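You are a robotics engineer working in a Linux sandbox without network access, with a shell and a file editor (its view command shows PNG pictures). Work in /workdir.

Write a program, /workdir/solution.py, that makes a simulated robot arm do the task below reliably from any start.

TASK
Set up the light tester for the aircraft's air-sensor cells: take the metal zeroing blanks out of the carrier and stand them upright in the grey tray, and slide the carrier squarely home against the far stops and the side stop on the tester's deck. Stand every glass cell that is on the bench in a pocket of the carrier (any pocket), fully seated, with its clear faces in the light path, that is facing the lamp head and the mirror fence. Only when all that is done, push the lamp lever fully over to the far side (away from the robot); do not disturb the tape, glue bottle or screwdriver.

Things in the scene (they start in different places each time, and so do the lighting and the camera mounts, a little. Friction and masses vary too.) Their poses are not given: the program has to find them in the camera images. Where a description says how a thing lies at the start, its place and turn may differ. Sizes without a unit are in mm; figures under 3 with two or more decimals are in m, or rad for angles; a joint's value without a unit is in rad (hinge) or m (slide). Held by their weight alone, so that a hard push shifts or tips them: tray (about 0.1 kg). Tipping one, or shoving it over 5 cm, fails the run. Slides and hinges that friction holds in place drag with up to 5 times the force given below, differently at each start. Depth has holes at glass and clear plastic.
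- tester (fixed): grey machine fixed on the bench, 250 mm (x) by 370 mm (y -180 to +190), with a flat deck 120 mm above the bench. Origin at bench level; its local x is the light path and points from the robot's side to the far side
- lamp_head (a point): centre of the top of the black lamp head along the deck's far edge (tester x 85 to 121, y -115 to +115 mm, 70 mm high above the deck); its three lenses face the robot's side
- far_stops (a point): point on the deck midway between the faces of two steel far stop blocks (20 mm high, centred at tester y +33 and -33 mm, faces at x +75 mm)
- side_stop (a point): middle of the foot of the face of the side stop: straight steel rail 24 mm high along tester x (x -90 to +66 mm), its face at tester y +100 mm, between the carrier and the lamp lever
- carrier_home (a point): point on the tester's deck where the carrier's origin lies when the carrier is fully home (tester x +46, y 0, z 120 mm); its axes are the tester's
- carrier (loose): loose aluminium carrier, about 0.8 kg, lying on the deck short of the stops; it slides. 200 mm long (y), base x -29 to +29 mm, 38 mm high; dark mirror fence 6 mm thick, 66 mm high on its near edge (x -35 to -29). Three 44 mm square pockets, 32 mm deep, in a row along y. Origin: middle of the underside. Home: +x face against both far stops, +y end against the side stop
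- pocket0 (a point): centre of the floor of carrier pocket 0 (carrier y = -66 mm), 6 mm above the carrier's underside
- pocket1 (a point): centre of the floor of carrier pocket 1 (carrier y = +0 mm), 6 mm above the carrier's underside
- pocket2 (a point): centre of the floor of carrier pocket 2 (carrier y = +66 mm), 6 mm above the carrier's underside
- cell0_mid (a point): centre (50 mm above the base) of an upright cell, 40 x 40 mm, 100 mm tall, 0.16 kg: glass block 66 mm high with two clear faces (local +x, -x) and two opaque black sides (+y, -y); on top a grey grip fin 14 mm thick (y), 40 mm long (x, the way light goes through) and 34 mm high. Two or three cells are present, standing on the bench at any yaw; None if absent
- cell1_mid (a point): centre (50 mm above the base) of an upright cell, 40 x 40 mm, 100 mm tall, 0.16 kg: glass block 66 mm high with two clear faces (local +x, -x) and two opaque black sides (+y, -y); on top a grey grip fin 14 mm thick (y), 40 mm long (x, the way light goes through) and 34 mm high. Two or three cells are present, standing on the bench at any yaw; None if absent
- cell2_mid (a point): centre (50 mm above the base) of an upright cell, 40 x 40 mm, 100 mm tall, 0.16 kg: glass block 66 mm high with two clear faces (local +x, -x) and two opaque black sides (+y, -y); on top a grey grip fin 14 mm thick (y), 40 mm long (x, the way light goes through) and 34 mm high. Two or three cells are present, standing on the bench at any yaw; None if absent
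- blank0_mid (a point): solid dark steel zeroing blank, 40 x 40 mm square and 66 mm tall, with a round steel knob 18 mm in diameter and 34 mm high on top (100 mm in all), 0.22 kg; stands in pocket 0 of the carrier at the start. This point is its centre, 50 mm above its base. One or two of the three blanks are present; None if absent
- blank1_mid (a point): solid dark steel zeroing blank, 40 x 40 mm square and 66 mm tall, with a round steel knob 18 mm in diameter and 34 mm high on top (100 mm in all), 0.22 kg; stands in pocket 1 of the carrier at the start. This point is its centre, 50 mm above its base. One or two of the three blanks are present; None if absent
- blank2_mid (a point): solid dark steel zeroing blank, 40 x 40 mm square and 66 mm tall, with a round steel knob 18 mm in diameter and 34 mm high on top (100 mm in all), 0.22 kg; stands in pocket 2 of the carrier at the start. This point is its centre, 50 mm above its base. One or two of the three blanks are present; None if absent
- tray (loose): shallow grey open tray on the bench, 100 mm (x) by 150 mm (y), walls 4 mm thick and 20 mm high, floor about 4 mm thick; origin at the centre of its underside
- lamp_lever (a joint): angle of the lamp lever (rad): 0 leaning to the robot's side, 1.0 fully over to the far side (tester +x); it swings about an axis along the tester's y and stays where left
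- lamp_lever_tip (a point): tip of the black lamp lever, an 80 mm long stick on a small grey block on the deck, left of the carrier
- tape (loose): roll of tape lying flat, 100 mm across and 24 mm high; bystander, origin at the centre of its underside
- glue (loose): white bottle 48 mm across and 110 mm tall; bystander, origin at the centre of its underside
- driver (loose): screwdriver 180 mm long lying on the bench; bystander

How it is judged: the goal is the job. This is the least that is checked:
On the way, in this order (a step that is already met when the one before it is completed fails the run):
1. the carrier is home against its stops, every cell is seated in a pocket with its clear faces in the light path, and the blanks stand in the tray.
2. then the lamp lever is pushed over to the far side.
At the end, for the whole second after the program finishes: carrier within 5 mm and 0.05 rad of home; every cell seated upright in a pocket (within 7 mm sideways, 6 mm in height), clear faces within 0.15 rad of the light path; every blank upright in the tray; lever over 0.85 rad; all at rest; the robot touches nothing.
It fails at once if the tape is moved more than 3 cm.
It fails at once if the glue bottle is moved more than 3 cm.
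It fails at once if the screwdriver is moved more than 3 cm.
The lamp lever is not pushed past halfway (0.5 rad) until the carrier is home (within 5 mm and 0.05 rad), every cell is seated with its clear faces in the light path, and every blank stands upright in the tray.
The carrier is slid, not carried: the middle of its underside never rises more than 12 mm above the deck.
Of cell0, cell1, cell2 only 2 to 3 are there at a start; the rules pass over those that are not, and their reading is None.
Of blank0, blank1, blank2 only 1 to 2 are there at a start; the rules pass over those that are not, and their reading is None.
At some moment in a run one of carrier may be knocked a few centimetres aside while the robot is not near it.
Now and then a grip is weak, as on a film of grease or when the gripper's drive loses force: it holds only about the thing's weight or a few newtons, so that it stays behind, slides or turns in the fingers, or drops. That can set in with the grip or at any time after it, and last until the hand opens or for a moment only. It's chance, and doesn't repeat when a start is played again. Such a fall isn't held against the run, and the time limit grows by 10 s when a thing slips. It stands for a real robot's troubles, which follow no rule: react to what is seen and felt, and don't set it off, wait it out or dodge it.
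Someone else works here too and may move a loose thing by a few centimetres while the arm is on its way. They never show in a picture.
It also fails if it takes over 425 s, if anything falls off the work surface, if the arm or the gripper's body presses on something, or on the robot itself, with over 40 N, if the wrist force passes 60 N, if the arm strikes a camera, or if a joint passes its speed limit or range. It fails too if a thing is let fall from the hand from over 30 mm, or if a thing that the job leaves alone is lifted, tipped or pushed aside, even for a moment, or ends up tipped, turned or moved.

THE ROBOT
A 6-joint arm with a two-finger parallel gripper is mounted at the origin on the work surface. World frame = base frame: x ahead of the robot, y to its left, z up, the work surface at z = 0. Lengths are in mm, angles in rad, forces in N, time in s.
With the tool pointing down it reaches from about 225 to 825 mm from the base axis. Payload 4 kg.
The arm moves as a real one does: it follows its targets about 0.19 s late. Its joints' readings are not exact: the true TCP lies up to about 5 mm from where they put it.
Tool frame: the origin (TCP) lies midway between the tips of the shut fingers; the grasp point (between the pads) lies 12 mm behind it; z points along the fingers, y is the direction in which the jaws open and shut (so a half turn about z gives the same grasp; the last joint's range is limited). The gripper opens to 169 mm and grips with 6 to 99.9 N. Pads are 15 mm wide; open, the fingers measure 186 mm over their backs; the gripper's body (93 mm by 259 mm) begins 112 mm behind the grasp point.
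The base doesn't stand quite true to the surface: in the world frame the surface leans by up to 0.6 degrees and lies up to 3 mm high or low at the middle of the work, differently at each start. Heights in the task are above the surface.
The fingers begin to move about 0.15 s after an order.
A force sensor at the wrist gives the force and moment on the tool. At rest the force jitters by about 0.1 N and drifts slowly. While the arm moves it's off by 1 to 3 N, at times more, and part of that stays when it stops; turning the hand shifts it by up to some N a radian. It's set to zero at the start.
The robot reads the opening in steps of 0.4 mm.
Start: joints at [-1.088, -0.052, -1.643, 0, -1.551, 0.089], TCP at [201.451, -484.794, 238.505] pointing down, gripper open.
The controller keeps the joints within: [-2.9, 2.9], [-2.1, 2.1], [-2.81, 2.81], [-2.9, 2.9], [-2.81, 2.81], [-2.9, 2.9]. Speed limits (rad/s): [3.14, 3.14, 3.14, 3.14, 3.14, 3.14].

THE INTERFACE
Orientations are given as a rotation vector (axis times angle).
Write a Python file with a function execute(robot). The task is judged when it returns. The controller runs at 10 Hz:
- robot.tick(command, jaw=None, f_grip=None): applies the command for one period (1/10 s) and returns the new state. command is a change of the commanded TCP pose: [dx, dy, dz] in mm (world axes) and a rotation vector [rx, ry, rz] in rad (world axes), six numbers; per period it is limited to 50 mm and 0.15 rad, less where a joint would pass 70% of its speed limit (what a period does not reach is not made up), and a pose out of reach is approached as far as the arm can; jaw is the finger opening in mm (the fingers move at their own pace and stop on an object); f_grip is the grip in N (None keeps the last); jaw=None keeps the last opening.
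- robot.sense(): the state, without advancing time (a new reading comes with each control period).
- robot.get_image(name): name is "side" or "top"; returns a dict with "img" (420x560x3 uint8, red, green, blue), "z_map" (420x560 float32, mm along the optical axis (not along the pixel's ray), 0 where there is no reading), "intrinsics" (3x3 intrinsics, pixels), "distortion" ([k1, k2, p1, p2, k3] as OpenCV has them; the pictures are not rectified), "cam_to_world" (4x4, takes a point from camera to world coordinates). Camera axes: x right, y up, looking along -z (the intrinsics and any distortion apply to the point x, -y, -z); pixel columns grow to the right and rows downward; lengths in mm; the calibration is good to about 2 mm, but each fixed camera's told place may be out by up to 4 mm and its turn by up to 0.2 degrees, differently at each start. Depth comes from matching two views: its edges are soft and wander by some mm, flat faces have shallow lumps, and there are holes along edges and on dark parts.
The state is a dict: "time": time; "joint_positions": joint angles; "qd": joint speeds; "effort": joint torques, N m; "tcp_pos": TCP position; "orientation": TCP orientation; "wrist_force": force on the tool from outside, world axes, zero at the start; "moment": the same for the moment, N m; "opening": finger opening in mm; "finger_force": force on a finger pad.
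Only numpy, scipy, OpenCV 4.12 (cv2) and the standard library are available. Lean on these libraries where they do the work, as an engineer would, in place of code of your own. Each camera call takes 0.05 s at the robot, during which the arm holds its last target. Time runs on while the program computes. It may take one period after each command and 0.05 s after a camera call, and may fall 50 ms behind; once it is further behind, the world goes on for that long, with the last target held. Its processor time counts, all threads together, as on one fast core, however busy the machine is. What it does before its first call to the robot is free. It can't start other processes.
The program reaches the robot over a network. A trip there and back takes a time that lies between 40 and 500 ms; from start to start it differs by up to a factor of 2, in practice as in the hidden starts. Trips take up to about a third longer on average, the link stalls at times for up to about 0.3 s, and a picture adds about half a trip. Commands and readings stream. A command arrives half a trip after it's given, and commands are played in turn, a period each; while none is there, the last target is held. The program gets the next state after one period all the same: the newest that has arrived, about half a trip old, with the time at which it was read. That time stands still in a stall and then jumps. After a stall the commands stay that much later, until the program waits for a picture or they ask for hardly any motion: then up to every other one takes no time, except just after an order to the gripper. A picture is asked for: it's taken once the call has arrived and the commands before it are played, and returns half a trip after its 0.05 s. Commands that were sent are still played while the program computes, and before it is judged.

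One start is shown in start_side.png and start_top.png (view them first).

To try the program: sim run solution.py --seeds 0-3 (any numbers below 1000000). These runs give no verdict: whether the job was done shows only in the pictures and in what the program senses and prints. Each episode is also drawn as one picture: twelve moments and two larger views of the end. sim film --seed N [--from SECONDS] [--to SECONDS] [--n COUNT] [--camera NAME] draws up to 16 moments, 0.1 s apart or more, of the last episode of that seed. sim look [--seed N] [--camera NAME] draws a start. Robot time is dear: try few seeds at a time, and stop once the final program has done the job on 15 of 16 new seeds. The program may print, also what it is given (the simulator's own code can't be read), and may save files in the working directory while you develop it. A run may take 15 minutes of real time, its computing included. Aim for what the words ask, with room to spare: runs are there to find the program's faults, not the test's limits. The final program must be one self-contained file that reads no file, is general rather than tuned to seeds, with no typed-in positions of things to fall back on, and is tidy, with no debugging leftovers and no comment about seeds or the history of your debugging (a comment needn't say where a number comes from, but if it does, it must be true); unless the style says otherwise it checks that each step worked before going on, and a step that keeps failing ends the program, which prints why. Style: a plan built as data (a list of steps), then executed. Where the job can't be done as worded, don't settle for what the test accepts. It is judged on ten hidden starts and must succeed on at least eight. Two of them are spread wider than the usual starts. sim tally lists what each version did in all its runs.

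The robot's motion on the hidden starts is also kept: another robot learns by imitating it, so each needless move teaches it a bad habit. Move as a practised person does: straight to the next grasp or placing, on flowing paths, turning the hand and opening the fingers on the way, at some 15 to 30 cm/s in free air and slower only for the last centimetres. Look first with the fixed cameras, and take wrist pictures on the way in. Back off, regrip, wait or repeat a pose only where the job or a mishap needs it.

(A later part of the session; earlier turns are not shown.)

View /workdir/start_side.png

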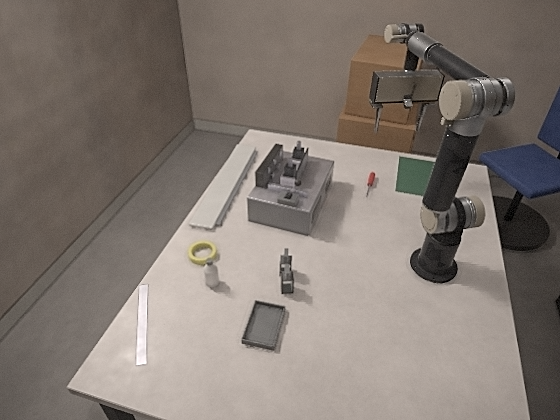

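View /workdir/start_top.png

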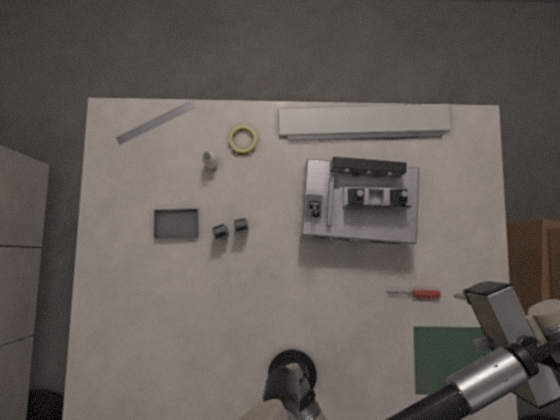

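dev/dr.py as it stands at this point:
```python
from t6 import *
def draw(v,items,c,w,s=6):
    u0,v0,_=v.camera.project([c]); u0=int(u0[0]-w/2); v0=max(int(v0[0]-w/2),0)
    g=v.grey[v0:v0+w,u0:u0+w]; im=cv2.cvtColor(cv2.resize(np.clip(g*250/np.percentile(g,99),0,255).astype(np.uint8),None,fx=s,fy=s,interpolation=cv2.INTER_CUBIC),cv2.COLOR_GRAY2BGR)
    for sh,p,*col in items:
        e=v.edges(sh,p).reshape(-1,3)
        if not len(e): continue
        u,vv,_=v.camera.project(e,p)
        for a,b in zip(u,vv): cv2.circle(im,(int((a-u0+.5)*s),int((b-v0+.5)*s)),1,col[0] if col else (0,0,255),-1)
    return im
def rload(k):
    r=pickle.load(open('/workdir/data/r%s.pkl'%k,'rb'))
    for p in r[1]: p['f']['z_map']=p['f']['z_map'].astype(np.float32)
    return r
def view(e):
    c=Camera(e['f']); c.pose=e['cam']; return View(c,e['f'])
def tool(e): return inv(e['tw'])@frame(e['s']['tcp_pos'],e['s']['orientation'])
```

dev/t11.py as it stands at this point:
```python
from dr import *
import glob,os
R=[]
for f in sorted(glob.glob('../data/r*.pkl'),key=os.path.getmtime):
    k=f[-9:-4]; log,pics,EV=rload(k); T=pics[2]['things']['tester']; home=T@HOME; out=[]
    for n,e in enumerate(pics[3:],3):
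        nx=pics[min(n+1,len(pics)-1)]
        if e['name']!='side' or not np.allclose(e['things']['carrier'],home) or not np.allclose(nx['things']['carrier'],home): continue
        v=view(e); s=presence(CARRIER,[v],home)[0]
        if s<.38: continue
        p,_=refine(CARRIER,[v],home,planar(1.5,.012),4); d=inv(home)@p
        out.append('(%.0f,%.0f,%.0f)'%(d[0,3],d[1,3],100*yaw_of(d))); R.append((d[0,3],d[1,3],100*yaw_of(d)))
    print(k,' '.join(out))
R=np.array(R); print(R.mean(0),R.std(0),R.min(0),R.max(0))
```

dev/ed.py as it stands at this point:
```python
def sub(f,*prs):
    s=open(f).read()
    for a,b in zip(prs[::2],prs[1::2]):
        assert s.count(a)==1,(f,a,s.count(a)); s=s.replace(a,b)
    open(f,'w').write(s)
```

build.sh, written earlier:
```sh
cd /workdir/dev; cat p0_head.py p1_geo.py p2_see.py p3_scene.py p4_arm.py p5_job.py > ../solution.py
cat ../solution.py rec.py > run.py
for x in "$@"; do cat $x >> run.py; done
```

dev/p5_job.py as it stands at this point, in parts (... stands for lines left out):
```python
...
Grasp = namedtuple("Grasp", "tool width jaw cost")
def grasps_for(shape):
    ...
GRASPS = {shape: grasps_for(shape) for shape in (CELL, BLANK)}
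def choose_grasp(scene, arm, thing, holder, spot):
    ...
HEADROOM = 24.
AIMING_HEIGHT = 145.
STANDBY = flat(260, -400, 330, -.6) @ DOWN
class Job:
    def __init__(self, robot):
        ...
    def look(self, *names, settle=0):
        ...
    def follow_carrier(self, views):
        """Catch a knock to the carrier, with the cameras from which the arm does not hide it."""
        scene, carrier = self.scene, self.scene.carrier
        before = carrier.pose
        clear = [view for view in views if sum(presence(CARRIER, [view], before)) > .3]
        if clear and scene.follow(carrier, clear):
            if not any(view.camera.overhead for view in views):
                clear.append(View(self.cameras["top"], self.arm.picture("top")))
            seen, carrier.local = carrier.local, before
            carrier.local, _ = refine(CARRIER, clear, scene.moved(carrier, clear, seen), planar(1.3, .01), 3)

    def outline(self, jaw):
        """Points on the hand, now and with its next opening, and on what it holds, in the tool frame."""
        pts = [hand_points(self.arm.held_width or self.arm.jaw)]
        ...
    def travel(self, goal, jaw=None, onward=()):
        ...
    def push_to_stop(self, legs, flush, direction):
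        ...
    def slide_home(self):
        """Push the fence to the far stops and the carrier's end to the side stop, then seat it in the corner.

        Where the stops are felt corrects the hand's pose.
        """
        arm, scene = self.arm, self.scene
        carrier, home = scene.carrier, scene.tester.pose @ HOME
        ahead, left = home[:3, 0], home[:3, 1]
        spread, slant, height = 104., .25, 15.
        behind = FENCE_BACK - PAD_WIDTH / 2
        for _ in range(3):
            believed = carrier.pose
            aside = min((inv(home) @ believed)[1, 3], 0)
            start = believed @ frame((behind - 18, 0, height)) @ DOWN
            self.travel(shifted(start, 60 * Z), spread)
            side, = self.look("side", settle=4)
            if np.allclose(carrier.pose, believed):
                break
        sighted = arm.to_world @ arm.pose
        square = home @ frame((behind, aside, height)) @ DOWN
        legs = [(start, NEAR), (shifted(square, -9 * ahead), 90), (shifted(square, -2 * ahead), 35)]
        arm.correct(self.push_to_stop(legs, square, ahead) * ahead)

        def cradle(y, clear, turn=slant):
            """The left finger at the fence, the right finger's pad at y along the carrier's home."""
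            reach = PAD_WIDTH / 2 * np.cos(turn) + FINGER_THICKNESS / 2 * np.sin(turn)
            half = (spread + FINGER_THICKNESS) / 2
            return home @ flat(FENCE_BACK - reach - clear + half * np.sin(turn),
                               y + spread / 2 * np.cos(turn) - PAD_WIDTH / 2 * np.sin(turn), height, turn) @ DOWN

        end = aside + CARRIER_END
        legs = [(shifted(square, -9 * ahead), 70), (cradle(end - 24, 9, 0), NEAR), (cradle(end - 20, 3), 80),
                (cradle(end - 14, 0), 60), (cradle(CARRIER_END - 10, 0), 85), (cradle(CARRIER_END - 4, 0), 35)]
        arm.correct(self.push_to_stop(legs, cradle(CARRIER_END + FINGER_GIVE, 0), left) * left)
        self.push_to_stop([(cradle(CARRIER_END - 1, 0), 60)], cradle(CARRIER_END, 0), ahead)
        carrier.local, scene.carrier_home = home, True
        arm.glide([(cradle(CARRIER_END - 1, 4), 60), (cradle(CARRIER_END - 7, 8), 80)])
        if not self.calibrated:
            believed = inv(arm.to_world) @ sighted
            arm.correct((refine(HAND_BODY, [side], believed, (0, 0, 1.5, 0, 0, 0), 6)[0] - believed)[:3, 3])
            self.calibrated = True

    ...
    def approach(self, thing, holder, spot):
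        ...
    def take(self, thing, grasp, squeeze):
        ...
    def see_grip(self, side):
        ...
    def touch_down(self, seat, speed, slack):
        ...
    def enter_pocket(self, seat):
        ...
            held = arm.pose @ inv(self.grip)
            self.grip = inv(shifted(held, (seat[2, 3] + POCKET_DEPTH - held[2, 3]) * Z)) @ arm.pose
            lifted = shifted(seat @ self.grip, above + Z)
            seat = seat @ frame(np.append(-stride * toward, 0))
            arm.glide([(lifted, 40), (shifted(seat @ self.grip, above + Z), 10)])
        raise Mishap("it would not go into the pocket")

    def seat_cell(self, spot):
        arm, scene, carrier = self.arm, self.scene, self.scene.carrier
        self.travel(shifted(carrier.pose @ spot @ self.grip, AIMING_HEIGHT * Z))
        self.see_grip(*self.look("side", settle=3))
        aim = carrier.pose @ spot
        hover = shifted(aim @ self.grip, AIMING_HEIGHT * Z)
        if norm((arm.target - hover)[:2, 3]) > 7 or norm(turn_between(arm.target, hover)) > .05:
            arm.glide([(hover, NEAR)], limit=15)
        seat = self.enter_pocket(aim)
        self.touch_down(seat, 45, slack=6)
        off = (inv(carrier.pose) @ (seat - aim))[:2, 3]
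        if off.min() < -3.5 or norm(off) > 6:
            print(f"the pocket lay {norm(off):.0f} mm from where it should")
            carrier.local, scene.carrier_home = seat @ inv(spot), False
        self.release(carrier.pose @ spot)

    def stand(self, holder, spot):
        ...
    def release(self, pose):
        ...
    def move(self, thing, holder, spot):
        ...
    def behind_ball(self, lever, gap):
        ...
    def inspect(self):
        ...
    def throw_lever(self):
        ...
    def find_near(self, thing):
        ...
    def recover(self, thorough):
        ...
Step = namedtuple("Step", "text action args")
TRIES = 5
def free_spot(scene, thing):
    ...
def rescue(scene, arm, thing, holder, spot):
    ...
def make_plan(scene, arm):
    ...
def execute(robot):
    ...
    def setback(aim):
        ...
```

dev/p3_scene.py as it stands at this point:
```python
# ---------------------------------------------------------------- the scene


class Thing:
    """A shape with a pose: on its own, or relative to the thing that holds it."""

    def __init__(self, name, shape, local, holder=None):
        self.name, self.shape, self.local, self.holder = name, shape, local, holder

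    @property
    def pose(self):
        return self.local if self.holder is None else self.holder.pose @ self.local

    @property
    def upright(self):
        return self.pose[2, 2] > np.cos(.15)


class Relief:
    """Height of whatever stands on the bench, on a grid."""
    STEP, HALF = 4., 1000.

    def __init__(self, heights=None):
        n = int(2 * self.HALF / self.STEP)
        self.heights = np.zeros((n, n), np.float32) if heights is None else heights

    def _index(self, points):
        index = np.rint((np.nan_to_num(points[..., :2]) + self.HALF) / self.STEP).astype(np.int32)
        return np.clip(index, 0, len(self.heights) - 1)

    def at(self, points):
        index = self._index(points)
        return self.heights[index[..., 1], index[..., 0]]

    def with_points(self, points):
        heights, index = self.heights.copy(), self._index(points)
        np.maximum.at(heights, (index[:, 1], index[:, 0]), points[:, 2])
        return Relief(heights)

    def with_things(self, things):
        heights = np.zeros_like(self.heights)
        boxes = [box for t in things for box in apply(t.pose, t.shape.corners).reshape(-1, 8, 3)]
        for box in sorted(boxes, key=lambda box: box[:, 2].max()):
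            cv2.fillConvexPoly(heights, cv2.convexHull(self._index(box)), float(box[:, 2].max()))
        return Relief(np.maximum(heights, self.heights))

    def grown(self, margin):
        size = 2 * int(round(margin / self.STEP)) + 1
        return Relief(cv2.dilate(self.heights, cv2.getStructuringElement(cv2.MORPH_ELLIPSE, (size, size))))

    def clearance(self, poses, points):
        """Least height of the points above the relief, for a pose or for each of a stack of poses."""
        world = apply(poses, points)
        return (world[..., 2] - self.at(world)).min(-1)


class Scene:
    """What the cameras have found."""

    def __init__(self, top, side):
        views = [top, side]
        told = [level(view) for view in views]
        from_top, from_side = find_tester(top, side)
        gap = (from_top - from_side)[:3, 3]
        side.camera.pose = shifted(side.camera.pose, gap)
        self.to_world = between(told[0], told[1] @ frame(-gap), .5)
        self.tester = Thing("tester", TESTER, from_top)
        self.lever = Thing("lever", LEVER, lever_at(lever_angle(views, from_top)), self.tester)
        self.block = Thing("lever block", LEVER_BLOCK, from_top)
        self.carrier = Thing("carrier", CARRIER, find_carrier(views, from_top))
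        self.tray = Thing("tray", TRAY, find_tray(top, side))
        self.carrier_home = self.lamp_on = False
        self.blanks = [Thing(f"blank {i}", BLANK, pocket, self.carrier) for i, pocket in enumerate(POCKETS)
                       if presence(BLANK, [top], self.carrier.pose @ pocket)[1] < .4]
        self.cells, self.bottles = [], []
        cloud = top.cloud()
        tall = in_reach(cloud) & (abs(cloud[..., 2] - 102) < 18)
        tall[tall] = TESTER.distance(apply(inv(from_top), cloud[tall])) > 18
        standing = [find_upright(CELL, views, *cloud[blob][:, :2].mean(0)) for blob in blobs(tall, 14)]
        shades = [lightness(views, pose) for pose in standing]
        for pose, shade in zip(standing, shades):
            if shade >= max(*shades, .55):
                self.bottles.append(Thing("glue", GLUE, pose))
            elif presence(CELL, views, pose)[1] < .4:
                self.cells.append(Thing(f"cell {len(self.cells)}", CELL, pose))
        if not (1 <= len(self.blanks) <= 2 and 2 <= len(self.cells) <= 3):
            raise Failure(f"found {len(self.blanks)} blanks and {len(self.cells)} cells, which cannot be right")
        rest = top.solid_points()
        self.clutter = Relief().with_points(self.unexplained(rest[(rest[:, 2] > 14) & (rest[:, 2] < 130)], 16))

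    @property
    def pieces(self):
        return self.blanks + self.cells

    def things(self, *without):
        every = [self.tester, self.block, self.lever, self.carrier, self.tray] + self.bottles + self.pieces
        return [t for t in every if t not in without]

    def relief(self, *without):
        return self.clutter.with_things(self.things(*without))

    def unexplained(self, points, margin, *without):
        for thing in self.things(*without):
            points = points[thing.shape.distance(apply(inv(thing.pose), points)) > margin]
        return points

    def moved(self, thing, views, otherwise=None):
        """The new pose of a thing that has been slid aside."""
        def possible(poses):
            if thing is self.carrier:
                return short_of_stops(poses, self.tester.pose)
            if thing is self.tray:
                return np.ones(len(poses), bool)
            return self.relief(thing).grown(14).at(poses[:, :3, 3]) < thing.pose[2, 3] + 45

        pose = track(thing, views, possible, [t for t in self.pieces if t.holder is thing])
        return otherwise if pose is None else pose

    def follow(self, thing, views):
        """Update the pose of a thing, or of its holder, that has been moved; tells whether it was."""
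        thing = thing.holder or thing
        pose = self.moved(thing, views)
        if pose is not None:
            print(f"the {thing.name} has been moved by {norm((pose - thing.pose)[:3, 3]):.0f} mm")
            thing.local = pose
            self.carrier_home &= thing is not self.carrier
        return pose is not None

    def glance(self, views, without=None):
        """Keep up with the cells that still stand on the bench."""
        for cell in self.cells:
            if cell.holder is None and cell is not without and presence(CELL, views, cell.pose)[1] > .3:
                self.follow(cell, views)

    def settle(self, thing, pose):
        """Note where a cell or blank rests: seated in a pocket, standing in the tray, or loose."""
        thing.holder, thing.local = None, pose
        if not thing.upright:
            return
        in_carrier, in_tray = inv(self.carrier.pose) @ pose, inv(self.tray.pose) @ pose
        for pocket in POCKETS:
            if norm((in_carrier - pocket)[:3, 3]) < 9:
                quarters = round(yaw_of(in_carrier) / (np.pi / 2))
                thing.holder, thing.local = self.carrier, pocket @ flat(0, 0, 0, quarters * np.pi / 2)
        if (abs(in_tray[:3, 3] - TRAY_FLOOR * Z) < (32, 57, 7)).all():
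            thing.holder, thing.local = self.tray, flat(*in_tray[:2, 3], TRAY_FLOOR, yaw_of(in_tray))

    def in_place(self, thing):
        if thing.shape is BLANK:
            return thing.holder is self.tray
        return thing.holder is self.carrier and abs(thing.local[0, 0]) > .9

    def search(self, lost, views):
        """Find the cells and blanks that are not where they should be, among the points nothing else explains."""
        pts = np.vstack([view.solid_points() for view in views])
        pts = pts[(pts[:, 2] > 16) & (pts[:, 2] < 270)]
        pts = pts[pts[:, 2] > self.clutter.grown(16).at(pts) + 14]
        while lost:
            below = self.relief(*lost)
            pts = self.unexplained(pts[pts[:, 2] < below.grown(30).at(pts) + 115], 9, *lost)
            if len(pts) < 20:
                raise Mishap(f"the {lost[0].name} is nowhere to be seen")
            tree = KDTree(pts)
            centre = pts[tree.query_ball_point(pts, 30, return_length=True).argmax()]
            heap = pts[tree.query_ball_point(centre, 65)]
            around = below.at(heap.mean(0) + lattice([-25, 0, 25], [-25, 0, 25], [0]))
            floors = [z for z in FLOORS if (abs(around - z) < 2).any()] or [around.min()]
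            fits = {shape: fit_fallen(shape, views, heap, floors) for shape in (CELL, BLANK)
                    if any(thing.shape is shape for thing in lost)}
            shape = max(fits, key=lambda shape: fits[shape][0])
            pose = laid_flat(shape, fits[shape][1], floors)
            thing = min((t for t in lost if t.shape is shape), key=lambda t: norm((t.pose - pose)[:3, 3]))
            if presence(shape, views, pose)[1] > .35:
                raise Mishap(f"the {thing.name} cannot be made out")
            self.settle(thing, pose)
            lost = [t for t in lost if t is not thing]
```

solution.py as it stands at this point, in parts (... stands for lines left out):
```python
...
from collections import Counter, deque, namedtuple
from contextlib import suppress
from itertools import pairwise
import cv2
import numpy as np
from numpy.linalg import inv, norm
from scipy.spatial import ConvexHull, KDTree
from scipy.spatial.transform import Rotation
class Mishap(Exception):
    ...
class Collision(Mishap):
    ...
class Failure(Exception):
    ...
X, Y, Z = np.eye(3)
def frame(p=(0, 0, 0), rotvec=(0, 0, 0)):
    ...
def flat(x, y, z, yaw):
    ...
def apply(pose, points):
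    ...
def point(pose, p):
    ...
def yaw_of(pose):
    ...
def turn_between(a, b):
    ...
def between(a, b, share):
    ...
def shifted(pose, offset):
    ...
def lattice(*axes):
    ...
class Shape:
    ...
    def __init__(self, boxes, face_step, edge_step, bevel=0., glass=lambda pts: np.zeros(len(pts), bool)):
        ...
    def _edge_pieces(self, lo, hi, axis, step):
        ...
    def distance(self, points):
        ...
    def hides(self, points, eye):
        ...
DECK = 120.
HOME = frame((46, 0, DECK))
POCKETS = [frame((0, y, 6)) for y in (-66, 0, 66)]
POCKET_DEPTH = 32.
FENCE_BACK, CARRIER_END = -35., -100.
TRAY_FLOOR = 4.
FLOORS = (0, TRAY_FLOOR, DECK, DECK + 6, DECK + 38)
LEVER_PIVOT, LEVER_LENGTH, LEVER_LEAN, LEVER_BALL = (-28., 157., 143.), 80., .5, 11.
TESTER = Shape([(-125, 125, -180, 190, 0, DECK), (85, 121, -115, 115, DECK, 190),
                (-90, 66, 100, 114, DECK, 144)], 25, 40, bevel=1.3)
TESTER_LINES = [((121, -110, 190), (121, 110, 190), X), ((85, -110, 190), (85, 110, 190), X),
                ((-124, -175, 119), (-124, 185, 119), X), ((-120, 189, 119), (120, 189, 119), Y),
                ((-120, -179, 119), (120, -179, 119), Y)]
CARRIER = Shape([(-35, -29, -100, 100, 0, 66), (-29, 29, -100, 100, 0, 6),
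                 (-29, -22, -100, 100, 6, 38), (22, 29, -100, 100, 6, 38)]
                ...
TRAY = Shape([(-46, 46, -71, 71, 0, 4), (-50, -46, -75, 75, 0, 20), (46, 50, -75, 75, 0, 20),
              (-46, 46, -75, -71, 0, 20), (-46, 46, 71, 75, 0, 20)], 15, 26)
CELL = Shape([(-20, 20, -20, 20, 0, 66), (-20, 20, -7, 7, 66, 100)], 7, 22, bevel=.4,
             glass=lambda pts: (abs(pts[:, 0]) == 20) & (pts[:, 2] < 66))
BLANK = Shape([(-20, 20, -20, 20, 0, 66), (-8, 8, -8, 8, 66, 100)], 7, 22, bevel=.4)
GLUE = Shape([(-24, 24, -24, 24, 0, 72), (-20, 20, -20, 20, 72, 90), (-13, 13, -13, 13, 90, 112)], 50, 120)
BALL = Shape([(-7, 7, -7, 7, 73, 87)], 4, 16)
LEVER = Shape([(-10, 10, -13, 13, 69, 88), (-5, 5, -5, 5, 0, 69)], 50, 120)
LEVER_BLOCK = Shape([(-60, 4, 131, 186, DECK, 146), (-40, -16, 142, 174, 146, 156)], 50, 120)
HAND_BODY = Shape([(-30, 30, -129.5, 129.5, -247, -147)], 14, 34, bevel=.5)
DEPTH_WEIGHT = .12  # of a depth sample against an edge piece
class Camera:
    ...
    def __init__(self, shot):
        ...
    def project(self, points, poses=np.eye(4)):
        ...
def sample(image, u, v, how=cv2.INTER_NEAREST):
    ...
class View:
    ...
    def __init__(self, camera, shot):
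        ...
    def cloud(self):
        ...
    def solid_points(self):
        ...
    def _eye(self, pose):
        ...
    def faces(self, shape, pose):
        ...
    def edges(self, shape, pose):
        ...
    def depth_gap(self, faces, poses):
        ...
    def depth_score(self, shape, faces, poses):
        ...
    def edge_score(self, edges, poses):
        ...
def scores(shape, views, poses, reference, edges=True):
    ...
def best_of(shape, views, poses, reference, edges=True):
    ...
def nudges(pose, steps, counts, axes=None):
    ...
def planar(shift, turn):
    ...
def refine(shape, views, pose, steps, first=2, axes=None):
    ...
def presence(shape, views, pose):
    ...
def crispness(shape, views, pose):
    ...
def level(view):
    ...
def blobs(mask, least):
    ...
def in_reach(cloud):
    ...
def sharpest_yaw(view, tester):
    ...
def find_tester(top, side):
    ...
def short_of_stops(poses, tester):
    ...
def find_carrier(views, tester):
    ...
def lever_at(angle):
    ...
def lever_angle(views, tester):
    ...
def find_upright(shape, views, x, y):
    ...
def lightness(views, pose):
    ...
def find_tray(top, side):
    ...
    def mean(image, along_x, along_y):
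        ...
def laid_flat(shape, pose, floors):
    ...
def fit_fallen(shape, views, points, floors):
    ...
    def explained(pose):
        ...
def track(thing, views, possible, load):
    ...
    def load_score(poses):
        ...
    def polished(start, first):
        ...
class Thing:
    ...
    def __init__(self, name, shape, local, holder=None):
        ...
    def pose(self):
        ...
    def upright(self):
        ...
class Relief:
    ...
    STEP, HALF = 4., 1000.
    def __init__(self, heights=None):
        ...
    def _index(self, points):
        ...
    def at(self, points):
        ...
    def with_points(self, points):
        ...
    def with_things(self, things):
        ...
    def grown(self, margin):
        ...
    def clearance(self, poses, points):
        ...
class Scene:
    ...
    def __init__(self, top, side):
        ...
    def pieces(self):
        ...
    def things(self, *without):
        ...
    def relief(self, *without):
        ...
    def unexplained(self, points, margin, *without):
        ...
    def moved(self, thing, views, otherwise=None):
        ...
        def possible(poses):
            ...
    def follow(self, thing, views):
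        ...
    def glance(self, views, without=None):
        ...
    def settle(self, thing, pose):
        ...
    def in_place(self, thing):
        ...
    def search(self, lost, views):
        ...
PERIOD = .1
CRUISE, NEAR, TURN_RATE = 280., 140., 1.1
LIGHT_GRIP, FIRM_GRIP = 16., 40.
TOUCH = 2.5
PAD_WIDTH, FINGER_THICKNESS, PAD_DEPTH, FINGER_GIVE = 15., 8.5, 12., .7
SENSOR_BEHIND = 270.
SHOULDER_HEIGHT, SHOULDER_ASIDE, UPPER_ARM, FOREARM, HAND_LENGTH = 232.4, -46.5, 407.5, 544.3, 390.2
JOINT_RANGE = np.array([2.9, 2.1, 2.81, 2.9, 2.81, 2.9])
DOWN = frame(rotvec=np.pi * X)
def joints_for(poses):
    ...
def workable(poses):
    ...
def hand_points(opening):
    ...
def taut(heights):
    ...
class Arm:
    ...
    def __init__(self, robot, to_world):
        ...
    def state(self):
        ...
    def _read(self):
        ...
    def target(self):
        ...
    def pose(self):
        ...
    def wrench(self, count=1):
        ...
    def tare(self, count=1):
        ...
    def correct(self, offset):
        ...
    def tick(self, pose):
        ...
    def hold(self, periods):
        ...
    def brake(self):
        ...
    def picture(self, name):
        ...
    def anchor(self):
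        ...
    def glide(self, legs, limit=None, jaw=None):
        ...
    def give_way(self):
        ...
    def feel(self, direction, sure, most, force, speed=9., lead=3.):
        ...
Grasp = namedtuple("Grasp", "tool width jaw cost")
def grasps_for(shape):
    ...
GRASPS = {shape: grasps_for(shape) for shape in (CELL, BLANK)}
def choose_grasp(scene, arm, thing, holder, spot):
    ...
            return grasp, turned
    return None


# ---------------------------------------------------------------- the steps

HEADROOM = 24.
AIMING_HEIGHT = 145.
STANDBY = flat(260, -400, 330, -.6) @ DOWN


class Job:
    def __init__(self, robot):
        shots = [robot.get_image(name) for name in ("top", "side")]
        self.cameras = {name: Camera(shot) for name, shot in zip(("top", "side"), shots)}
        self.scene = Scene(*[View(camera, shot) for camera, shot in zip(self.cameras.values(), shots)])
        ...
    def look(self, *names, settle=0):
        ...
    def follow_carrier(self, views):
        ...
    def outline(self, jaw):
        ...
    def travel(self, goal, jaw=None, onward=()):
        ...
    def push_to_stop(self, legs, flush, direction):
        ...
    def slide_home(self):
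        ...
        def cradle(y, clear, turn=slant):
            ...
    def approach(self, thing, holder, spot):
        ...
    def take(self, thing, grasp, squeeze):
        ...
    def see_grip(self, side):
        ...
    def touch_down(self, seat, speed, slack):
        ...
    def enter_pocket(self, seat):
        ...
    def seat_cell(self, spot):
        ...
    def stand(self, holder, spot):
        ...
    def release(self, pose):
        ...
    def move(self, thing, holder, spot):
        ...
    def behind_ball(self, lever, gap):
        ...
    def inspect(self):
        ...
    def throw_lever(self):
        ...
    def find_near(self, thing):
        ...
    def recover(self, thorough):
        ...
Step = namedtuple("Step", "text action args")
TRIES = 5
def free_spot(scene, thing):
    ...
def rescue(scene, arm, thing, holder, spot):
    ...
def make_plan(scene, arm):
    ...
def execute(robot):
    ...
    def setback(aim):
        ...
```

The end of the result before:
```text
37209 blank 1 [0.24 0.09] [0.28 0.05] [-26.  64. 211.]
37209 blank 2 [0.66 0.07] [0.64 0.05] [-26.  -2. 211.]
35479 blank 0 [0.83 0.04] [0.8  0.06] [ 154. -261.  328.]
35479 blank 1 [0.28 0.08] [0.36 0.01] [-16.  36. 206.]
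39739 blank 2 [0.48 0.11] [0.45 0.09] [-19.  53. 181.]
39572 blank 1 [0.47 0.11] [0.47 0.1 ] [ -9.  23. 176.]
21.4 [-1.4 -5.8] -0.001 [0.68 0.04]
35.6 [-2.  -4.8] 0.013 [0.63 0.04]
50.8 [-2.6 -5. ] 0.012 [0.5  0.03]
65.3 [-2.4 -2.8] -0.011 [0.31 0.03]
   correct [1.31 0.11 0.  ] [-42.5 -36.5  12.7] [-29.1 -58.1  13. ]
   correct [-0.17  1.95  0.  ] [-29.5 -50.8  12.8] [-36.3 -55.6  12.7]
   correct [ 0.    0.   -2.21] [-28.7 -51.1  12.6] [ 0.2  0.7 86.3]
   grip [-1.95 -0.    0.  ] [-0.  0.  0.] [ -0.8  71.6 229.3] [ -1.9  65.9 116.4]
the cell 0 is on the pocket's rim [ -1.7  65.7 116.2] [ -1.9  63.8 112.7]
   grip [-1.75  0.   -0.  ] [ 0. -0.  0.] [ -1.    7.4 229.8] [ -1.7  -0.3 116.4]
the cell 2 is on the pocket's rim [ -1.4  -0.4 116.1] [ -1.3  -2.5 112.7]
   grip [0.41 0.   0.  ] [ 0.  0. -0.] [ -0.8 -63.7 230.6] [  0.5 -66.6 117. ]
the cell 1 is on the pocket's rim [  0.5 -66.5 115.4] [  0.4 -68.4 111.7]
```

```bash
cd /workdir/dev; cat > t11.py <<'E'
from dr import *
import glob,os
for f in sorted(glob.glob('../data/r*.pkl'),key=os.path.getmtime):
    k=f[-9:-4]; log,pics,EV=rload(k); T=pics[2]['things']['tester']; home=T@HOME; out=[]
    for n,e in enumerate(pics[3:],3):
        nx=pics[min(n+1,len(pics)-1)]
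        if e['name']!='top' or not np.allclose(e['things']['carrier'],home) or not np.allclose(nx['things']['carrier'],home): continue
        v=view(e); s=presence(CARRIER,[v],home)[0]
        if s<.3: continue
        p,_=refine(CARRIER,[v],home,planar(1.5,.012),4); d=inv(home)@p
        out.append('%.0fs(%.1f,%.1f,%.0f|%.1f)'%(e['s']['time'],d[0,3],d[1,3],100*yaw_of(d),s))
    print(k,' '.join(out))
E
python3 t11.py
```

```text
36973 
36318 
36579 
36173 
36382 
39016 
36363 
40113 
34544 
39572 32s(1.3,-2.6,2|0.8) 55s(1.2,-2.6,2|0.8) 58s(0.9,-4.7,1|0.4)
36514 24s(-3.1,-0.6,2|0.8) 47s(-3.1,-0.5,2|0.8)
37859 21s(-2.8,-0.2,-0|0.6) 78s(-1.8,0.1,-1|0.8)
39739 68s(-2.0,0.4,-0|0.6)
39405 21s(-1.4,-5.8,-0|0.7) 36s(-2.0,-4.8,1|0.6) 51s(-2.6,-5.0,1|0.5) 65s(-2.4,-2.8,-1|0.3)
36789 23s(-0.8,-0.3,1|0.7) 24s(-1.3,0.0,0|0.7) 60s(-1.2,0.3,0|0.7) 71s(-0.7,0.3,-0|0.6)
35479 22s(-2.4,0.3,1|0.6) 40s(-2.2,2.1,1|0.5) 53s(-1.9,1.6,1|0.6) 64s(-1.7,2.1,-0|0.5)
37209 22s(-1.2,0.2,0|0.6) 36s(0.1,0.5,2|0.8) 60s(-0.8,0.3,-1|0.7) 72s(-0.8,0.1,0|0.6)
```

```bash
cd /workdir/dev; grep -n -A18 "def seat_cell" p5_job.py; python3 - <<'E'
from ed import sub
sub('p5_job.py','''        off = (inv(carrier.pose) @ (seat - aim))[:2, 3]
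        if off.min() < -3.5 or norm(off) > 6:
            print(f"the pocket lay {norm(off):.0f} mm from where it should")
            carrier.local, scene.carrier_home = seat @ inv(spot), False
''','''        felt = seat @ inv(spot)
        x, y = (inv(scene.home) @ felt)[:2, 3]
        if scene.carrier_home and min(x, y) > -3.5 and max(x, y) < 6:
            carrier.local = scene.home @ frame(y * Y)
        else:
            carrier.local, scene.carrier_home = felt, False
''','''        carrier, home = scene.carrier, scene.tester.pose @ HOME
''','''        carrier, home = scene.carrier, scene.home
''','''scene.moved(carrier, clear, seen), planar(1.3, .01), 3)
''','''scene.moved(carrier, clear, seen), planar(1.3, .01), 3)
        for view in clear:
            if view.camera.overhead and scene.carrier_home:
                scene.check_home(view)
''')
sub('p3_scene.py','''        self.carrier_home = self.lamp_on = False
''','''        self.home, self.home_as_seen = from_top @ HOME, np.array([-1.3, 0, 0])
        self.carrier_home = self.lamp_on = False
''','''    def glance(''','''    def check_home(self, top):
        """Catch a slight knock, which only shows from above.

        An offset is acted on once: if it is still seen after the carrier has been pushed home, it is the camera's.
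        """
        pose, _ = refine(CARRIER, [top], self.home, planar(1.5, .012), 4)
        offset = inv(self.home) @ pose
        seen = np.append(offset[:2, 3], yaw_of(offset))
        x, y, turn = seen - self.home_as_seen
        if presence(CARRIER, [top], pose)[0] > .45 and (min(x, y) < -3.7 or abs(turn) > .04):
            print("the carrier has come off its stops")
            self.carrier.local, self.carrier_home, self.home_as_seen = pose, False, seen

    def glance(''')
E
sh build.sh; cd ..; sim run dev/run.py --seeds 26,28-30 | grep -v -e "   correct" -e "   grip"
```

```text
273:    def seat_cell(self, spot):
274-        arm, scene, carrier = self.arm, self.scene, self.scene.carrier
275-        self.travel(shifted(carrier.pose @ spot @ self.grip, AIMING_HEIGHT * Z))
276-        self.see_grip(*self.look("side", settle=3))
277-        aim = carrier.pose @ spot
278-        hover = shifted(aim @ self.grip, AIMING_HEIGHT * Z)
279-        if norm((arm.target - hover)[:2, 3]) > 7 or norm(turn_between(arm.target, hover)) > .05:
280-            arm.glide([(hover, NEAR)], limit=15)
281-        seat = self.enter_pocket(aim)
282-        self.touch_down(seat, 45, slack=6)
283-        off = (inv(carrier.pose) @ (seat - aim))[:2, 3]
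284-        if off.min() < -3.5 or norm(off) > 6:
285-            print(f"the pocket lay {norm(off):.0f} mm from where it should")
286-            carrier.local, scene.carrier_home = seat @ inv(spot), False
287-        self.release(carrier.pose @ spot)
288-
289-    def stand(self, holder, spot):
290-        """Stand the held thing in the tray or on the bench; a light grip yields if it hangs lower than thought."""
291-        if self.held.upright:
seed 26: ran (86.94 s, 1.55 s of it while the program computed)
  peaks (forces smoothed over 0.04 s; joint_speed as a share of its limit): {'wrist_N': 25.19, 'joint_speed': 0.33}; upsets: ['carrier knocked at 16.7 s']
  printed:
      1.0 s: slide the carrier home
     11.1 s: stand the blank 1 in the tray
     19.5 s: seat the cell 0
    the carrier has come off its stops
     21.4 s: slide the carrier home
     31.5 s: seat the cell 0
     44.4 s: seat the cell 2
    the cell 2 is on the pocket's rim
    the cell 2 is on the pocket's rim
    the cell 2 is on the pocket's rim
    the cell 2 is on the pocket's rim
     65.1 s: seat the cell 1
     78.6 s: inspect the set-up
     81.2 s: push the lamp lever over
    the lever stands at 0.97 rad
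    done
    rec 39405
seed 28: ran (84.91 s, 1.86 s of it while the program computed)
  peaks (forces smoothed over 0.04 s; joint_speed as a share of its limit): {'wrist_N': 24.99, 'joint_speed': 0.46}; upsets: ['carrier knocked at 47.6 s']
  printed:
      1.2 s: slide the carrier home
     11.2 s: stand the blank 0 in the tray
     20.5 s: seat the cell 1
    the cell 1 is on the pocket's rim
    the cell 1 is on the pocket's rim
     37.9 s: stand the blank 2 in the tray
     46.7 s: seat the cell 0
    the carrier has been moved by 47 mm
     49.0 s: slide the carrier home
     60.1 s: seat the cell 0
    the cell 0 is on the pocket's rim
     76.3 s: inspect the set-up
     78.8 s: push the lamp lever over
    the lever stands at 1.00 rad
    done
    rec 37867
seed 29: ran (77.63 s, 1.73 s of it while the program computed)
  peaks (forces smoothed over 0.04 s; joint_speed as a share of its limit): {'wrist_N': 27.0, 'joint_speed': 0.48}; upsets: ['carrier knocked at 58.8 s']
  printed:
      0.9 s: slide the carrier home
     10.3 s: stand the blank 1 in the tray
     19.2 s: seat the cell 1
    the cell 1 is on the pocket's rim
     33.5 s: seat the cell 0
     45.3 s: inspect the set-up
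    the carrier has come off its stops
     47.8 s: slide the carrier home
     57.1 s: inspect the set-up
    the carrier has come off its stops
     60.0 s: slide the carrier home
     69.2 s: inspect the set-up
     72.0 s: push the lamp lever over
    the lever stands at 1.00 rad
    done
    rec 38793
seed 30: ran (65.94 s, 1.31 s of it while the program computed)
  peaks (forces smoothed over 0.04 s; joint_speed as a share of its limit): {'wrist_N': 24.52, 'joint_speed': 0.46}
  printed:
      1.2 s: slide the carrier home
     11.0 s: stand the blank 0 in the tray
     20.1 s: seat the cell 0
    mishap: it slipped out of the fingers
     25.5 s: get clear and look again
     27.1 s: seat the cell 0
    the cell 0 is on the pocket's rim
     41.2 s: seat the cell 1
    the cell 1 is on the pocket's rim
     57.2 s: inspect the set-up
     59.9 s: push the lamp lever over
    the lever stands at 0.95 rad
    done
    rec 35856
seed 26 drawn, picture: /workdir/pics/film_50_26.png
seed 28 drawn, picture: /workdir/pics/film_50_28.png
seed 29 drawn, picture: /workdir/pics/film_50_29.png
seed 30 drawn, picture: /workdir/pics/film_50_30.png
4 run
```

```bash
cd /workdir/dev; cat > t15.py <<'E'
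from dr import *
np.set_printoptions(precision=1)
for k in sys.argv[1:]:
    log,pics,EV=rload(k); T=pics[2]['things']['tester']; home=T@HOME; print('==',k)
    for j,e in EV:
        if 'rim' in e or 'grip' in e or 'correct' in e or 'seat' in e:
            M=inv(log[j-1]['tw']@home) if j else None
            if 'rim' in e:
                s=log[j-1]; b=log[j-25]
                print('   rim',point(M,s['tcp_pos']),'F',M[:3,:3]@(s['wrist_force']-b['wrist_force']),'next',(M@log[min(j+12,len(log)-1)]['cmd'])[:3,3])
            else: print(e)
    for e in pics[3:]:
        if e['name']=='top':
            v=view(e); p,_=refine(CARRIER,[v],home,planar(1.5,.012),4); d=inv(home)@p; print('  top',round(e['s']['time'],1),d[:2,3].round(1),round(yaw_of(d),3),np.round(presence(CARRIER,[v],p),2).tolist())
E
python3 t15.py 39405 37867 38793 35856
```

```text
== 39405
   correct [1.31 0.11 0.  ]
   correct [-0.17  1.95  0.  ]
   correct [ 0.   0.  -1.6]
 19.5 s: seat the cell 0
   correct [0.02 0.   0.  ]
   correct [ 0.03 -0.37 -0.  ]
 31.5 s: seat the cell 0
   grip [-1.8  0.   0. ] [-0. -0. -0.]
 44.4 s: seat the cell 2
   grip [-1.69  0.   -0.  ] [-0. -0.  0.]
   rim [ -0.6   0.7 115.7] F [ 0.5 -0.5  8. ] next [  0.3  -2.2 117. ]
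   rim [  1.3  -2.1 116.4] F [-1.9  0.5  6.6] next [ -1.3  -2.2 120.4]
   rim [ -0.9  -1.9 116.2] F [ 0.8  0.2 -4.2] next [ -2.8  -1.2 116.6]
   rim [ -1.4  -0.7 116.3] F [ 1.  -0.4  2.5] next [ -1.4  -1.2 115.8]
 65.1 s: seat the cell 1
   grip [0.45 0.   0.  ] [0. 0. 0.]
  top 21.4 [-1.  -5.8] 0.0 [0.86, 0.01]
  top 35.0 [-1.4 -2.4] -0.002 [0.83, 0.01]
  top 46.8 [-1.9 -2.6] 0.004 [0.74, 0.0]
  top 68.5 [-2.6 -2.4] 0.01 [0.56, 0.0]
  top 80.8 [-1.7 -1. ] -0.032 [0.35, 0.03]
== 37867
   correct [-0.03  0.01 -0.  ]
   correct [1.1  5.92 0.  ]
   correct [0. 0. 0.]
 20.5 s: seat the cell 1
   grip [-0.19  0.   -0.  ] [-0.  0. -0.]
   rim [ -0.2  -0.4 115.5] F [-2.3  0.  10.7] next [ -2.3  -2.2 116.8]
   rim [ -1.9  -2.2 115.4] F [ 1.2  1.7 -1.3] next [ -2.3  -0.7 115.8]
 46.7 s: seat the cell 0
   correct [ 0.07 -0.01  0.  ]
   correct [-0.17 -0.9  -0.  ]
 60.1 s: seat the cell 0
   grip [ 2.06 -0.    0.  ] [-0.  0. -0.]
   rim [  2.1  65.8 115.6] F [-2.7 -0.  11.4] next [ -0.1  66.  116. ]
  top 22.7 [-1.4  2. ] 0.015 [0.73, 0.02]
  top 49.0 [6.5 1.3] -0.036 [0.38, 0.53]
  top 63.9 [-0.3  2.5] -0.004 [0.65, 0.01]
  top 78.3 [-0.7  2.7] 0.002 [0.53, 0.01]
== 38793
   correct [-1.37  0.13 -0.  ]
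   correct [0.86 9.43 0.  ]
   correct [ 0.    0.   -0.15]
 19.2 s: seat the cell 1
   grip [-1.99 -0.    0.  ] [0. 0. 0.]
   rim [ -2.1  66.4 116.8] F [-2.2  0.2 11.4] next [ -4.2  66.  117.2]
 33.5 s: seat the cell 0
   grip [-1.5  0.   0. ] [-0.  0.  0.]
   correct [ 0.32 -0.03  0.  ]
   correct [-0.09 -0.95 -0.  ]
   correct [-0.17  0.02 -0.  ]
   correct [-0.01 -0.15 -0.  ]
  top 21.9 [-2.6 -3.3] 0.024 [0.81, 0.0]
  top 35.9 [-2.1 -2.5] 0.018 [0.72, 0.01]
  top 47.5 [ 1. -1.] 0.047 [0.51, 0.07]
  top 59.6 [-0.8 -1.8] -0.003 [0.58, 0.01]
  top 71.7 [ 0.4 -1. ] -0.011 [0.53, 0.01]
== 35856
   correct [1.7  0.07 0.  ]
   correct [-0.31  7.53  0.  ]
   correct [0.   0.   1.31]
 20.1 s: seat the cell 0
 27.1 s: seat the cell 0
   grip [2.25 0.   0.  ] [-0. -0. -0.]
   rim [  2.3  66.4 116.1] F [-2.3  0.6 10.5] next [  0.   66.  116.5]
 41.2 s: seat the cell 1
   grip [1.8 0.  0. ] [-0. -0. -0.]
   rim [  2.2  -0.2 115.1] F [ 0.2 -0.9  8.9] next [  1.8  -2.2 115.4]
  top 22.9 [-0.9  0. ] 0.028 [0.82, 0.01]
  top 29.1 [-1.1 -0.1] 0.027 [0.81, 0.01]
  top 44.4 [-1.  0.] 0.029 [0.69, 0.01]
  top 59.4 [-1.5  0.6] 0.026 [0.58, 0.0]
```

```bash
cd /workdir/dev; cat > t16.py <<'E'
from dr import *
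import glob,os
np.set_printoptions(precision=1)
for f in sorted(glob.glob('../data/r*.pkl'),key=os.path.getmtime):
    k=f[-9:-4]; log,pics,EV=rload(k); T=pics[2]['things']['tester']; home=T@HOME; out=[]
    ev=[(j,e) for j,e in EV if isinstance(e,str)]
    for n,(j,e) in enumerate(ev):
        if 'grip [' in e:
            g=float(e.split('[')[1].split()[0]); M=inv(log[j]['tw']@home); rims=0; end=len(log)
            for j2,e2 in ev[n+1:]:
                if 'rim' in e2: rims+=1
                if ' s: ' in e2 or 'grip [' in e2: end=j2; break
            P=np.array([(M@s['cmd'])[:3,3] for s in log[j:end]]); F=np.array([M[:3,:3]@s['wrist_force'] for s in log[j:end]])
            a=np.argmax(P[:,2]<121); b=np.argmax(P[:,2]<92)
            if b==0 or abs(P[a,0])>5: continue
            out.append('g%.1f p%d r%d%s'%(g,round(P[a,1]/66),rims,(P[b,:2]-P[a,:2]).round(1).tolist() if rims else ''))
    print(k,' | '.join(out))
E
python3 t16.py; cat probe.py
```

```text
36973 g-0.3 p-1 r0 | g-1.2 p0 r1[-2.2, 2.1] | g-0.3 p1 r0
36318 g-0.5 p-1 r0 | g-1.6 p0 r0
36579 g-2.4 p1 r2[-4.4, 0.0] | g-3.8 p-1 r0
36173 g-0.5 p0 r1[-1.7, -2.2]
36382 g3.9 p1 r1[-2.2, -1.8] | g1.5 p-1 r0
39016 g2.1 p0 r0
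36363 g4.5 p1 r0 | g-2.0 p0 r0
40113 g0.2 p1 r0 | g-0.8 p0 r0 | g-0.2 p-1 r0
34544 g2.5 p1 r0 | g-2.1 p0 r0 | g0.6 p-1 r0
39572 
36514 g0.2 p1 r2[-4.4, -0.0] | g-1.2 p0 r1[-2.2, -0.0] | g-3.1 p-1 r0
37859 g-1.2 p1 r0 | g-1.2 p0 r0
39739 g-1.5 p1 r0
36789 g1.3 p0 r0 | g2.2 p1 r0
35479 g0.2 p1 r0 | g1.8 p0 r0
37209 g0.5 p0 r0 | g-1.4 p1 r0
35856 g2.2 p1 r1[-2.2, -0.0] | g1.8 p0 r1[-0.0, -2.2]
38793 g-2.0 p1 r1[-2.2, 0.0] | g-1.5 p0 r0
37867 g-0.2 p0 r2[-2.1, -0.7] | g2.1 p1 r1[-2.2, 0.0]
39405 g-1.8 p1 r0 | g-1.7 p0 r4[0.3, -1.2] | g0.5 p-1 r0

_td=Job.touch_down
def _t(self,seat,speed,slack):
    arm=self.arm; tool=seat@self.grip
    if slack<10 and self.scene.carrier_home:
        c=shifted(tool,20*Z); arm.glide([(c,40)]); arm.hold(7); T=self.scene.tester.pose; out=[]; z=arm.zero
        for d in (T[:3,1],T[:3,0]):
            arm.tare(3); hit=arm.feel(d,0,5.5,1.6,speed=4,lead=2); out.append(2-(arm.pose-c)[:3,3]@d); arm.glide([(c,20)]); arm.hold(5)
        arm.zero=z; e=(inv(self.scene.carrier.pose)@seat)[:2,3]; e[1]-=66*round(e[1]/66)
        print('   TRUE offset at first aim x %.2f y %.2f'%(out[1]-e[0],out[0]-e[1]), 'shift',e.round(1))
    _td(self,seat,speed,slack)
Job.touch_down=_t
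```

```bash
cd /workdir/dev; python3 - <<'E'
from ed import sub
sub('p5_job.py','''        aim = carrier.pose @ spot
''','''        aim = carrier.pose @ AIM_OFF @ spot
''','felt = seat @ inv(spot)','felt = seat @ inv(AIM_OFF @ spot)','''AIMING_HEIGHT = 145.
''','''AIMING_HEIGHT = 145.
AIM_OFF = frame((-.8, -.4, 0))  # aimed dead centre, cells catch mostly on the far and left rims
''')
sub('p3_scene.py','''        x, y, turn = seen - self.home_as_seen
        if presence(CARRIER, [top], pose)[0] > .45 and (min(x, y) < -3.7 or abs(turn) > .04):
            print("the carrier has come off its stops")
            self.carrier.local, self.carrier_home, self.home_as_seen = pose, False, seen
''','''        off = self.home_as_seen - seen > 3.8
        if off.any() and presence(CARRIER, [top], pose)[0] > .45:
            print("the carrier has come off its stops")
            self.carrier.local, self.carrier_home = pose, False
            self.home_as_seen[off] = seen[off]
''','''        offset = inv(self.home) @ pose
        seen = np.append(offset[:2, 3], yaw_of(offset))
''','''        seen = (inv(self.home) @ pose)[:2, 3]
''','np.array([-1.3, 0, 0])','np.array([-1.3, 0.])')
E
sh build.sh; cd ..; sed -n '/^# -* the steps/,/# Sliding/p' solution.py; sed -n '/def seat_cell/,/def stand/p' solution.py;  sed -n '/^def make_plan/,$p' solution.py; awk 'length>120' solution.py
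```

```text
# ---------------------------------------------------------------- the steps

HEADROOM = 24.
AIMING_HEIGHT = 145.
AIM_OFF = frame((-.8, -.4, 0))  # aimed dead centre, cells catch mostly on the far and left rims
STANDBY = flat(260, -400, 330, -.6) @ DOWN


class Job:
    def __init__(self, robot):
        shots = [robot.get_image(name) for name in ("top", "side")]
        self.cameras = {name: Camera(shot) for name, shot in zip(("top", "side"), shots)}
        self.scene = Scene(*[View(camera, shot) for camera, shot in zip(self.cameras.values(), shots)])
        self.arm = Arm(robot, self.scene.to_world)
        self.calibrated = False
        self.held = self.grasp = self.grip = self.doubtful = None

    def look(self, *names, settle=0):
        """Take pictures with the hand in free air, and note what has been moved.

        `settle` periods first let the hand come to rest.
        """
        self.arm.hold(settle)
        views = [View(self.cameras[name], self.arm.picture(name)) for name in names]
        self.arm.tare()
        if settle:
            self.arm.anchor()
        self.scene.glance(views, self.doubtful)
        self.follow_carrier(views)
        return views

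    def follow_carrier(self, views):
        """Catch a knock to the carrier, with the cameras from which the arm does not hide it."""
        scene, carrier = self.scene, self.scene.carrier
        before = carrier.pose
        clear = [view for view in views if sum(presence(CARRIER, [view], before)) > .3]
        if clear and scene.follow(carrier, clear):
            if not any(view.camera.overhead for view in views):
                clear.append(View(self.cameras["top"], self.arm.picture("top")))
            seen, carrier.local = carrier.local, before
            carrier.local, _ = refine(CARRIER, clear, scene.moved(carrier, clear, seen), planar(1.3, .01), 3)
        for view in clear:
            if view.camera.overhead and scene.carrier_home:
                scene.check_home(view)

    def outline(self, jaw):
        """Points on the hand, now and with its next opening, and on what it holds, in the tool frame."""
        pts = [hand_points(self.arm.held_width or self.arm.jaw)]
        if jaw is not None:
            pts.append(hand_points(jaw))
        if self.held is not None:
            pts.append(apply(inv(self.grip), np.vstack([self.held.shape.corners, self.held.shape.faces[::3]])))
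        return np.vstack(pts)

    def travel(self, goal, jaw=None, onward=()):
        """Go over everything in the way, to as low above the goal as is safe, and then along any onward legs."""
        relief = self.scene.relief(self.held).grown(14)
        poses = between(self.arm.target, goal, np.linspace(0, 1, 40))
        lift = np.maximum(HEADROOM - relief.clearance(poses, self.outline(jaw)), 0)
        if self.held is not None and lift[0] > HEADROOM - 5:
            lift[0] = max(lift[0], 60)
        poses[:, 2, 3] = taut(poses[:, 2, 3] + lift)
        if not workable(self.arm.to_world @ poses):
            raise Mishap("the way there is out of the arm's range")
        self.arm.glide([(poses[0], 1.3 * NEAR), *((pose, CRUISE) for pose in poses[1:]), *onward], 25, jaw)

    # Sliding the carrier home
    def seat_cell(self, spot):
        arm, scene, carrier = self.arm, self.scene, self.scene.carrier
        self.travel(shifted(carrier.pose @ spot @ self.grip, AIMING_HEIGHT * Z))
        self.see_grip(*self.look("side", settle=3))
        aim = carrier.pose @ AIM_OFF @ spot
        hover = shifted(aim @ self.grip, AIMING_HEIGHT * Z)
        if norm((arm.target - hover)[:2, 3]) > 7 or norm(turn_between(arm.target, hover)) > .05:
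            arm.glide([(hover, NEAR)], limit=15)
        seat = self.enter_pocket(aim)
        self.touch_down(seat, 45, slack=6)
        felt = seat @ inv(AIM_OFF @ spot)
        x, y = (inv(scene.home) @ felt)[:2, 3]
        if scene.carrier_home and min(x, y) > -3.5 and max(x, y) < 6:
            carrier.local = scene.home @ frame(y * Y)
        else:
            carrier.local, scene.carrier_home = felt, False
        self.release(carrier.pose @ spot)

    def stand(self, holder, spot):
def make_plan(scene, arm):
    """What is left to do. Blanks and cells take turns, so that the hand seldom travels empty."""
    carrier, tray, hand = scene.carrier, scene.tray, arm.target
    blanks = [b for b in scene.blanks if not scene.in_place(b)]
    blanks.sort(key=lambda b: (b.holder is carrier, b.local[1, 3]))
    cells = [c for c in scene.cells if not scene.in_place(c)]
    taken = [b.local[1, 3] for b in scene.blanks if b.holder is tray]
    slots = [0] if len(scene.blanks) == 1 else [-np.copysign(38, taken[0])] if taken else [33, -33]
    slots.sort(key=lambda y: point(tray.pose, y * Y)[1])
    unloads = [(b, frame((0, y, TRAY_FLOOR))) for b, y in zip(blanks, slots)]

    plan = []
    while unloads and unloads[0][0].holder is not carrier:
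        blank, slot = unloads.pop(0)
        plan += rescue(scene, arm, blank, tray, slot)
    strays = [c for c in cells if not c.upright or c.pose[2, 3] > 15]
    for cell in strays:
        plan += rescue(scene, arm, cell, None, free_spot(scene, cell))
    if not scene.carrier_home:
        plan.append(Step("slide the carrier home", Job.slide_home, ()))

    at_cell = not plan and any(norm((c.pose - hand)[:2, 3]) < 150 for c in cells)
    cells.sort(key=lambda c: (c not in strays, norm((c.pose - (hand if at_cell else tray.pose))[:2, 3])))
    filled = {p: round(p.local[1, 3]) for p in scene.pieces if p.holder is carrier and p not in strays}
    cell_first = (at_cell or bool(strays)) and len(filled) < len(POCKETS)
    while unloads or cells:
        if unloads and not cell_first:
            blank, slot = unloads.pop(0)
            del filled[blank]
            plan.append(Step(f"stand the {blank.name} in the tray", Job.move, (blank, tray, slot)))
        if cells:
            cell = cells.pop(0)
            pocket = next(p for p in POCKETS[::-1] if round(p[1, 3]) not in filled.values())
            filled[cell] = round(pocket[1, 3])
            plan.append(Step(f"seat the {cell.name}", Job.move, (cell, carrier, pocket)))
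        cell_first = False
    plan.append(Step("inspect the set-up", Job.inspect, ()))
    if not scene.lamp_on:
        plan.append(Step("push the lamp lever over", Job.throw_lever, ()))
    return plan


def execute(robot):
    failed = Counter()

    def setback(aim):
        """Count a failed try at something; too many end the job."""
        failed[aim] += 1
        if failed[aim] == TRIES:
            raise Failure(f"could not {aim} in {TRIES} tries")
        return failed[aim]

    try:
        job = Job(robot)
        plan = make_plan(job.scene, job.arm)
        while plan:
            step, was_home = plan.pop(0), job.scene.carrier_home
            print(f"{job.arm.state['time']:5.1f} s: {step.text}")
            try:
                step.action(job, *step.args)
            except Mishap as trouble:
                print(f"mishap: {trouble}")
                plan = [Step("get clear and look again", Job.recover, (setback(step.text) > 1,))]
                continue
            if step.action is Job.recover:
                plan = make_plan(job.scene, job.arm)
            elif was_home and not job.scene.carrier_home:
                setback("keep the carrier home")
                plan = make_plan(job.scene, job.arm)
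        print("done")
    except Failure as reason:
        print(f"stopped: {reason}")
```

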